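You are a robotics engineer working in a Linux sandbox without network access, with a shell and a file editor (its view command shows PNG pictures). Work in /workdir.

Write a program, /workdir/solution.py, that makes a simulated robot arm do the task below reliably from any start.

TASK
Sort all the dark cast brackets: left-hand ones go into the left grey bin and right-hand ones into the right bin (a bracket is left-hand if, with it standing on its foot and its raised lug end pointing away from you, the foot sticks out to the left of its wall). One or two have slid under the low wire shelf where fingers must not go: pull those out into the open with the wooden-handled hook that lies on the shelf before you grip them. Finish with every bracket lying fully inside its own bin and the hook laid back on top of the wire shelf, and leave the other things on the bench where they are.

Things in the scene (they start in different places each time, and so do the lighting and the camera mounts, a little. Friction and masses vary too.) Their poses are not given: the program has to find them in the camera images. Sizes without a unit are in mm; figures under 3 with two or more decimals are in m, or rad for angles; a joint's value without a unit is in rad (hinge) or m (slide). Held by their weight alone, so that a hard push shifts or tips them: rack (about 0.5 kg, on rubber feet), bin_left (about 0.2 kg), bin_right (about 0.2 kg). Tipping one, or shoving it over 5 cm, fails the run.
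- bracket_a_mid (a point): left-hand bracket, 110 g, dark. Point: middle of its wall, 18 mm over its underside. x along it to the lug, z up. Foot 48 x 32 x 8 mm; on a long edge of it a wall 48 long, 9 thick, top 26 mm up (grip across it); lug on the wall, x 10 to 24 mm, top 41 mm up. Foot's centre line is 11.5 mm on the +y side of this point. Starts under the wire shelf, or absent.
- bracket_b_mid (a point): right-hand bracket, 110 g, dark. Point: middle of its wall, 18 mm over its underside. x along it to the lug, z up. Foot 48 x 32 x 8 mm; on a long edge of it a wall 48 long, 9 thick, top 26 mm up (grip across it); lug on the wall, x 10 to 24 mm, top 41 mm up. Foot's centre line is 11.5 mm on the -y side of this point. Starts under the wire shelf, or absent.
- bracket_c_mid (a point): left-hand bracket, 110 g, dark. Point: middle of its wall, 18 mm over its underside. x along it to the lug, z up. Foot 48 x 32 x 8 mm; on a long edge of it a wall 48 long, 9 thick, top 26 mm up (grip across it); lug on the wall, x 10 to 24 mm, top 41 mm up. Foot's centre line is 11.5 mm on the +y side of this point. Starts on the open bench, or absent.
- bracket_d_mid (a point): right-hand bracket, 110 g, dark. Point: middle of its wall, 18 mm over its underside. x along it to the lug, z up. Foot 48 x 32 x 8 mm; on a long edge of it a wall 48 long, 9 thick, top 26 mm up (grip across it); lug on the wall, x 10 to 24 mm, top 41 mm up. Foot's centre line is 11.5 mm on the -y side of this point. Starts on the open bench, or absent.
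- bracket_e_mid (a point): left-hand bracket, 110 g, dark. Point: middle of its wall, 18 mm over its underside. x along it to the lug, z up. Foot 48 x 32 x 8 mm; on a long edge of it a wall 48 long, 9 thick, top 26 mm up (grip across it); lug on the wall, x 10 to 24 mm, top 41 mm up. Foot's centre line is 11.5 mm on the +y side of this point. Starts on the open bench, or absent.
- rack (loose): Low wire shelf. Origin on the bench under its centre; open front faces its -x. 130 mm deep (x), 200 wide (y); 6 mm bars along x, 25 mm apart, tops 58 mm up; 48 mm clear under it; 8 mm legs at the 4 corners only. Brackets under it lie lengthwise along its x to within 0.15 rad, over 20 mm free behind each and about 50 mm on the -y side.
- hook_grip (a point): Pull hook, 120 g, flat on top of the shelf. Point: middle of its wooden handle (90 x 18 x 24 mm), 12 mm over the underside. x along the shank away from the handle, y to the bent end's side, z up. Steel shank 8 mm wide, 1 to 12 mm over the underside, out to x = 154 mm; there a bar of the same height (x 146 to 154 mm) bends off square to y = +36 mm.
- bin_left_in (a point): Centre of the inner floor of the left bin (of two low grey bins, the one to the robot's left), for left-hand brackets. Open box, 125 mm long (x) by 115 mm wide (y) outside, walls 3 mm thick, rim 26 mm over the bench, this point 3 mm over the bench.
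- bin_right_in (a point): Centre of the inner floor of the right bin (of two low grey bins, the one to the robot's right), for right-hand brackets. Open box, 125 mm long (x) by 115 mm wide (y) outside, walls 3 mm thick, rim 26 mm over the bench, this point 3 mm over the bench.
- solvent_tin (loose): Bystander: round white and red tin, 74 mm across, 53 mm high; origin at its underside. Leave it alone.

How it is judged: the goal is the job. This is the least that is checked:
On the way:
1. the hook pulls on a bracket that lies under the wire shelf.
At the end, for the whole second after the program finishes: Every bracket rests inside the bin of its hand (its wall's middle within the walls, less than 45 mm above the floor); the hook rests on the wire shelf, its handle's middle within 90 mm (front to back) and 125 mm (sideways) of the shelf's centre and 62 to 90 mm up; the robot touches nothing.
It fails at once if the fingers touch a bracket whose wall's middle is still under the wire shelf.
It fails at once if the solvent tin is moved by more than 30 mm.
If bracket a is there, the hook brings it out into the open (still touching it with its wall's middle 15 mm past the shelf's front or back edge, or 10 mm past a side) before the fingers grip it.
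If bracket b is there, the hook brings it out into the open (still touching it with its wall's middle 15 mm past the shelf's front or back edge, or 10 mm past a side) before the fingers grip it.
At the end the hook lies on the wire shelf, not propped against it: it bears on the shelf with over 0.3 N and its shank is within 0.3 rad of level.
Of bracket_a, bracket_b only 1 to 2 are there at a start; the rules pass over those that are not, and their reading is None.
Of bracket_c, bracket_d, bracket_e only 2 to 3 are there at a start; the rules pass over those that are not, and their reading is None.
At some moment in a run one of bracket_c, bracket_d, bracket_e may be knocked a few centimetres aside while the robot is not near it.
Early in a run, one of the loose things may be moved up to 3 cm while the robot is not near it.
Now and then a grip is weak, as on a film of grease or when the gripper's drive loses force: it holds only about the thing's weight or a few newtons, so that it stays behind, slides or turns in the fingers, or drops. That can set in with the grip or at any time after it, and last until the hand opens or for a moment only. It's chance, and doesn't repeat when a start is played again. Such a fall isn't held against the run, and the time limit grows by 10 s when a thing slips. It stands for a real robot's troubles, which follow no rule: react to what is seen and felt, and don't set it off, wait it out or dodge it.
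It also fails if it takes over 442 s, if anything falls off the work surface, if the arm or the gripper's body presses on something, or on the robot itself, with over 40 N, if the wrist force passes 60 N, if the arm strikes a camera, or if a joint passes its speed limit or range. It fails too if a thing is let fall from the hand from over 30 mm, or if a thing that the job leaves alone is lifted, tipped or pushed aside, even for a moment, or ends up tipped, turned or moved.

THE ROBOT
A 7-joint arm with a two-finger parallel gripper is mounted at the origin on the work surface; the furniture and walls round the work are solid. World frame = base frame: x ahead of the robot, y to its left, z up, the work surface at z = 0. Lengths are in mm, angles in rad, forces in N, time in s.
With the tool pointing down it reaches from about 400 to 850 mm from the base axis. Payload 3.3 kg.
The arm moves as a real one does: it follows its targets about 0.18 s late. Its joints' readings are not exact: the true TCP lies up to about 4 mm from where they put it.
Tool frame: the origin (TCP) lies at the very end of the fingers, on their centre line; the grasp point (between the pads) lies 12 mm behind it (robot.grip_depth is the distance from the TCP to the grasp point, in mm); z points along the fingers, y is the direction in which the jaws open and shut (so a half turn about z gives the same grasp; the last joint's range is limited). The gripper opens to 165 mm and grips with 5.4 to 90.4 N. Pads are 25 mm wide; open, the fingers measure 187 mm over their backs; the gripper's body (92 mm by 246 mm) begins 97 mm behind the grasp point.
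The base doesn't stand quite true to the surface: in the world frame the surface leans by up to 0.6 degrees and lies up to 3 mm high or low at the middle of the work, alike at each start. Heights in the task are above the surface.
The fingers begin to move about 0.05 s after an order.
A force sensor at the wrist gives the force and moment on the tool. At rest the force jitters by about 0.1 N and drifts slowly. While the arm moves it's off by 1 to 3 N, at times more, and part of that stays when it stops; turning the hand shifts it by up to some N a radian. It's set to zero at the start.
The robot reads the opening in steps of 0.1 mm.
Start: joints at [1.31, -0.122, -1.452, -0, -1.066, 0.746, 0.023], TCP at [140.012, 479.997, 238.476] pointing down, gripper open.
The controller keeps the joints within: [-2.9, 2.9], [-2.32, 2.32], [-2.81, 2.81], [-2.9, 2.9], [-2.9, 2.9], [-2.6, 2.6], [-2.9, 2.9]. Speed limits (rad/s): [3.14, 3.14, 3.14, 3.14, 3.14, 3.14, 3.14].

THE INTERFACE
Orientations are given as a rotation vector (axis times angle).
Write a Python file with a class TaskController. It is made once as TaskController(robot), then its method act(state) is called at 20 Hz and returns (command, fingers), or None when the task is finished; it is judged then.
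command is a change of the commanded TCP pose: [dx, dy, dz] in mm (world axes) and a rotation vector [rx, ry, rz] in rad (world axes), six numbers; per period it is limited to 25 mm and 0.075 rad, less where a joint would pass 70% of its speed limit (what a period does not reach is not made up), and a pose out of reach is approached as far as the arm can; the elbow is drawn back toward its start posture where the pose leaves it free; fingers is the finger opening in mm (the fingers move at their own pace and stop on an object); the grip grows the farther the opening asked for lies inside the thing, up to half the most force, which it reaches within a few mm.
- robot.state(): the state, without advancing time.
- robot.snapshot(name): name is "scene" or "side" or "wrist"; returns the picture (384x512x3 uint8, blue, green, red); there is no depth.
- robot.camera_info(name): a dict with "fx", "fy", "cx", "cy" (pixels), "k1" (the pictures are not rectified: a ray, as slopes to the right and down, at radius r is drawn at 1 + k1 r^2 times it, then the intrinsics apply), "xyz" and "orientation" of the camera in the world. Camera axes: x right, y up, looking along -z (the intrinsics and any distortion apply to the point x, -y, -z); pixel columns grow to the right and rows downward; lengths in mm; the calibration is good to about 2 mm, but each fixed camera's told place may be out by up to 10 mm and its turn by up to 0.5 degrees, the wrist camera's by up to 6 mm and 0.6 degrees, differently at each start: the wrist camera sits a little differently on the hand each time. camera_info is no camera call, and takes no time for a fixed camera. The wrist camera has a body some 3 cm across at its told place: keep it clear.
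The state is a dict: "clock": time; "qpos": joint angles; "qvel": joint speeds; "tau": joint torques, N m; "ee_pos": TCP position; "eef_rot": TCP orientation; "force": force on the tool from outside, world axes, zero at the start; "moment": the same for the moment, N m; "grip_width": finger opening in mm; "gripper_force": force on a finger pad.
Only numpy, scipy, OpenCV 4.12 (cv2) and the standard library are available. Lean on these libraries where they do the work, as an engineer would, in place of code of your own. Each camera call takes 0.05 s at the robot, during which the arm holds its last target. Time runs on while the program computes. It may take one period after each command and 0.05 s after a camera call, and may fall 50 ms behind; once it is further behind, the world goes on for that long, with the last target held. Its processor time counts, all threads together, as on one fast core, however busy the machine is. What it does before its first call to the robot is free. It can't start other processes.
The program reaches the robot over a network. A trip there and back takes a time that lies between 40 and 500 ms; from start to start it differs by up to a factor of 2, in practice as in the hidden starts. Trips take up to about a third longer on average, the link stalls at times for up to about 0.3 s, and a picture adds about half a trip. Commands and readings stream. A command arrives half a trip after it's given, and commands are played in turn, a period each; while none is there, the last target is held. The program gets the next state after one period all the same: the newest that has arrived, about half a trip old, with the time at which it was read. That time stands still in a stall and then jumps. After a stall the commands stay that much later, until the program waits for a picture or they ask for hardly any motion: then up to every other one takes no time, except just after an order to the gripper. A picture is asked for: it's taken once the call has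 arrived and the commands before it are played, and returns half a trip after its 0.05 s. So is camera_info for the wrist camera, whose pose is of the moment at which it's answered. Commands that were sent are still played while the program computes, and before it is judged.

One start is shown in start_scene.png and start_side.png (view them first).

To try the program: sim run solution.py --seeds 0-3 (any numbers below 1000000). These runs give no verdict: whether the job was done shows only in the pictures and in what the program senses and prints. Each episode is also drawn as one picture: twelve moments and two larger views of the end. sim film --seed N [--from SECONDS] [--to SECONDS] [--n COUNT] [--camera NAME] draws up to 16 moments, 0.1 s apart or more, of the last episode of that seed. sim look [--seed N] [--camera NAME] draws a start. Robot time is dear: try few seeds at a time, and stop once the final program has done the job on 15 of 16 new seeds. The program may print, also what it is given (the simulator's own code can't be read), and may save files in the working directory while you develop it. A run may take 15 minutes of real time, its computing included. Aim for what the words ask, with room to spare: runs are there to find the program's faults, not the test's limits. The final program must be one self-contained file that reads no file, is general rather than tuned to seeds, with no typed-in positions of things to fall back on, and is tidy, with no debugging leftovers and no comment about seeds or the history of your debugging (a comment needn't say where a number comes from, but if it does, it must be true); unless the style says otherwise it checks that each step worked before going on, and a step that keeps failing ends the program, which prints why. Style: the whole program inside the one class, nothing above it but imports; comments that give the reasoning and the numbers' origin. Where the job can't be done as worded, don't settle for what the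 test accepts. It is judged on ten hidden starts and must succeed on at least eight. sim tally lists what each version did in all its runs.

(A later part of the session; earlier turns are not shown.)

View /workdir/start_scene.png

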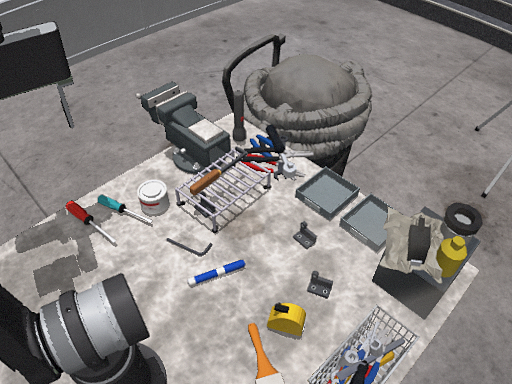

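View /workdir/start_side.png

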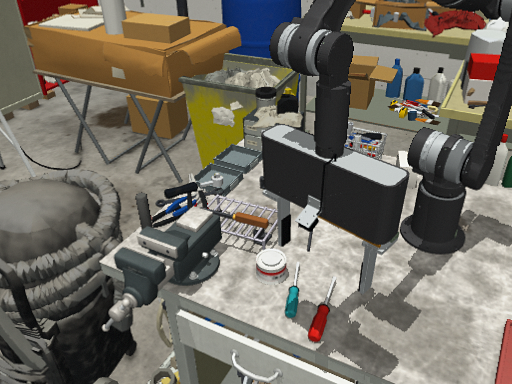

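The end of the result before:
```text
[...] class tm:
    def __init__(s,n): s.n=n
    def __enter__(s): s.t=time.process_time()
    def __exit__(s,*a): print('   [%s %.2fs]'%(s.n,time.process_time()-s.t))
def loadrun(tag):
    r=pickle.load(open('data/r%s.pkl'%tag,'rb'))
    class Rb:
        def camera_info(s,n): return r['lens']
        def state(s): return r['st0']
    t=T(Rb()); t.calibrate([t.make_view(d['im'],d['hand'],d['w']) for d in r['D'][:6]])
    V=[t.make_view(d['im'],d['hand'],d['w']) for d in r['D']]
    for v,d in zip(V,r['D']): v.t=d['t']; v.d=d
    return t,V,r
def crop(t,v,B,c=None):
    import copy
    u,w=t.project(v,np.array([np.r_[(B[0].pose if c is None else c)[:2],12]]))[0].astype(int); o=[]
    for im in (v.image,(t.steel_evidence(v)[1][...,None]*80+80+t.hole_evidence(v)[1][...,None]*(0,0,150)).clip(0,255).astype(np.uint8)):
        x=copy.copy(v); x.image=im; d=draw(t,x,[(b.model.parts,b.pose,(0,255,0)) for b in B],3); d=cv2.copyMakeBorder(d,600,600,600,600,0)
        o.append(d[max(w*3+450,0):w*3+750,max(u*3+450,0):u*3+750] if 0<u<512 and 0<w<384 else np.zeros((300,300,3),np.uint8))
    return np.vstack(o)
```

View /workdir/start_scene.png

```bash
cd /workdir && ls -lt data | head -20; cat dev/ed.py dev/t3.py; sim tally | tail -30
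```

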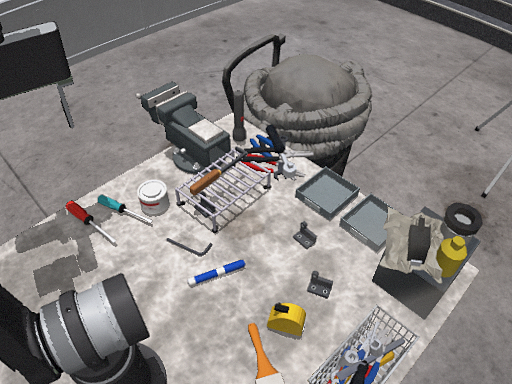

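```text
total 282512
-rw-r--r-- 1 agent agent 17468453 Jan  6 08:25 rfb.pkl
-rw-r--r-- 1 agent agent 17468453 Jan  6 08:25 r6212.pkl
-rw-r--r-- 1 agent agent 39889555 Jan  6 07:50 rfa.pkl
-rw-r--r-- 1 agent agent 39889555 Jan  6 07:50 r1382.pkl
-rw-r--r-- 1 agent agent 55467730 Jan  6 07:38 r1470.pkl
-rw-r--r-- 1 agent agent 37433833 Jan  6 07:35 r22820.pkl
-rw-r--r-- 1 agent agent 28780363 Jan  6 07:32 r5829.pkl
-rw-r--r-- 1 agent agent 31143342 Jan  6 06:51 r5353.pkl
-rw-r--r-- 1 agent agent 11895400 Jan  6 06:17 b.pkl
-rw-r--r-- 1 agent agent  9838166 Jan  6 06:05 a2.pkl
class Ed:
    def __init__(s): s.s=open('solution.py').read()
    def __call__(s,a,b):
        assert s.s.count(a)==1,(s.s.count(a),a); s.s=s.s.replace(a,b)
    def between(s,a,b,new):
        i=s.s.index(a); j=s.s.index(b,i); s.s=s.s[:i]+new+s.s[j:]
    def save(s): open('solution.py','w').write(s.s)
from off import *
def rp(t,vs,near=None,show=False):
    t0=time.process_time(); B=t.find_brackets(vs,near)
    print('  %.0f (%.1fs)'%(vs[-1].t,time.process_time()-t0),' | '.join('%d,%d %s%s in%.2f ar%.2f ld%d'%(*b.pose[:2],'LR'[b.model.side],'' if b.model.standing else 'T%d'%([m is b.model for m in t.bracket_models].index(True)%6),b.inside,b.around,b.lead) for b in B)); return B
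if __name__=='__main__':
  for tag in sys.argv[1:]:
    t,V,r=loadrun(tag); t.find_bins(V[5:6]); t.find_shelf(V[:6]); t.find_hook(V[:6]); print(tag,t.steel_blue)
    rp(t,V[:6]); B0=t.find_brackets(V[6:9],V[8].hand+(60,0,0,0,0,0))
    for i in range(8,len(V)):
        if abs(V[i].hand[2]-110)<2:
            t.hook=V[i].d['hook']; near=t.out_of(V[i].hand,(66,-23,0)); rp(t,V[i-2:i-1],near); B=rp(t,V[i-2:i+1],near)
            if tag=='1470' and 70<V[i].t<80: sheet([crop(t,v,B) for v in V[i-2:i+1]]+[crop(t,v,B0) for v in V[6:9]],6)
        if i>12 and np.linalg.norm(V[i].hand[:3]-(470,150,200))<2: t.find_hook(V[i-3:i+1]); print('survey'); rp(t,V[i-3:i+1])
        if tag=='1470' and V[i].t>110: break
versions 1-1: 1 runs
version 2, dev/p1.py: 1 runs, on seeds 2; peak wrist force 2 N, highest fall 0 mm, largest shift of a thing to be left alone 0 mm
version 3, dev/p2.py: 1 runs, on seeds 0; peak wrist force 9 N, highest fall 0 mm, largest shift of a thing to be left alone 0 mm
version 4, dev/run.py: 1 runs, on seeds 2; peak wrist force 6 N, highest fall 0 mm, largest shift of a thing to be left alone 0 mm
version 5, dev/run.py: 4 runs, on seeds 8-11; peak wrist force 14 N, highest fall 0 mm, largest shift of a thing to be left alone 0 mm
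version 6, dev/run.py: 3 runs, on seeds 9-10,12; peak wrist force 23 N, highest fall 0 mm, largest shift of a thing to be left alone 0 mm
version 7, dev/run.py: 3 runs, on seeds 9-10,12; peak wrist force 25 N, highest fall 0 mm, largest shift of a thing to be left alone 0 mm
version 8, dev/run.py: 1 runs, on seeds 2; peak wrist force 6 N, highest fall 47 mm, largest shift of a thing to be left alone 0 mm
version 9, dev/run.py: 1 runs, on seeds 11; peak wrist force 63 N, highest fall 50 mm, largest shift of a thing to be left alone 0 mm
version 10, dev/run.py: 1 runs, on seeds 11; peak wrist force 12 N, highest fall 31 mm, largest shift of a thing to be left alone 0 mm
version 11, dev/run.py: 1 runs, on seeds 11; peak wrist force 17 N, highest fall 36 mm, largest shift of a thing to be left alone 0 mm
version 12, dev/run.py: 1 runs, on seeds 11; peak wrist force 6 N, highest fall 33 mm, largest shift of a thing to be left alone 0 mm
version 13, dev/run.py: 1 runs, on seeds 0; peak wrist force 43 N, highest fall 0 mm, largest shift of a thing to be left alone 0 mm
The program as it stands hasn't run.
```

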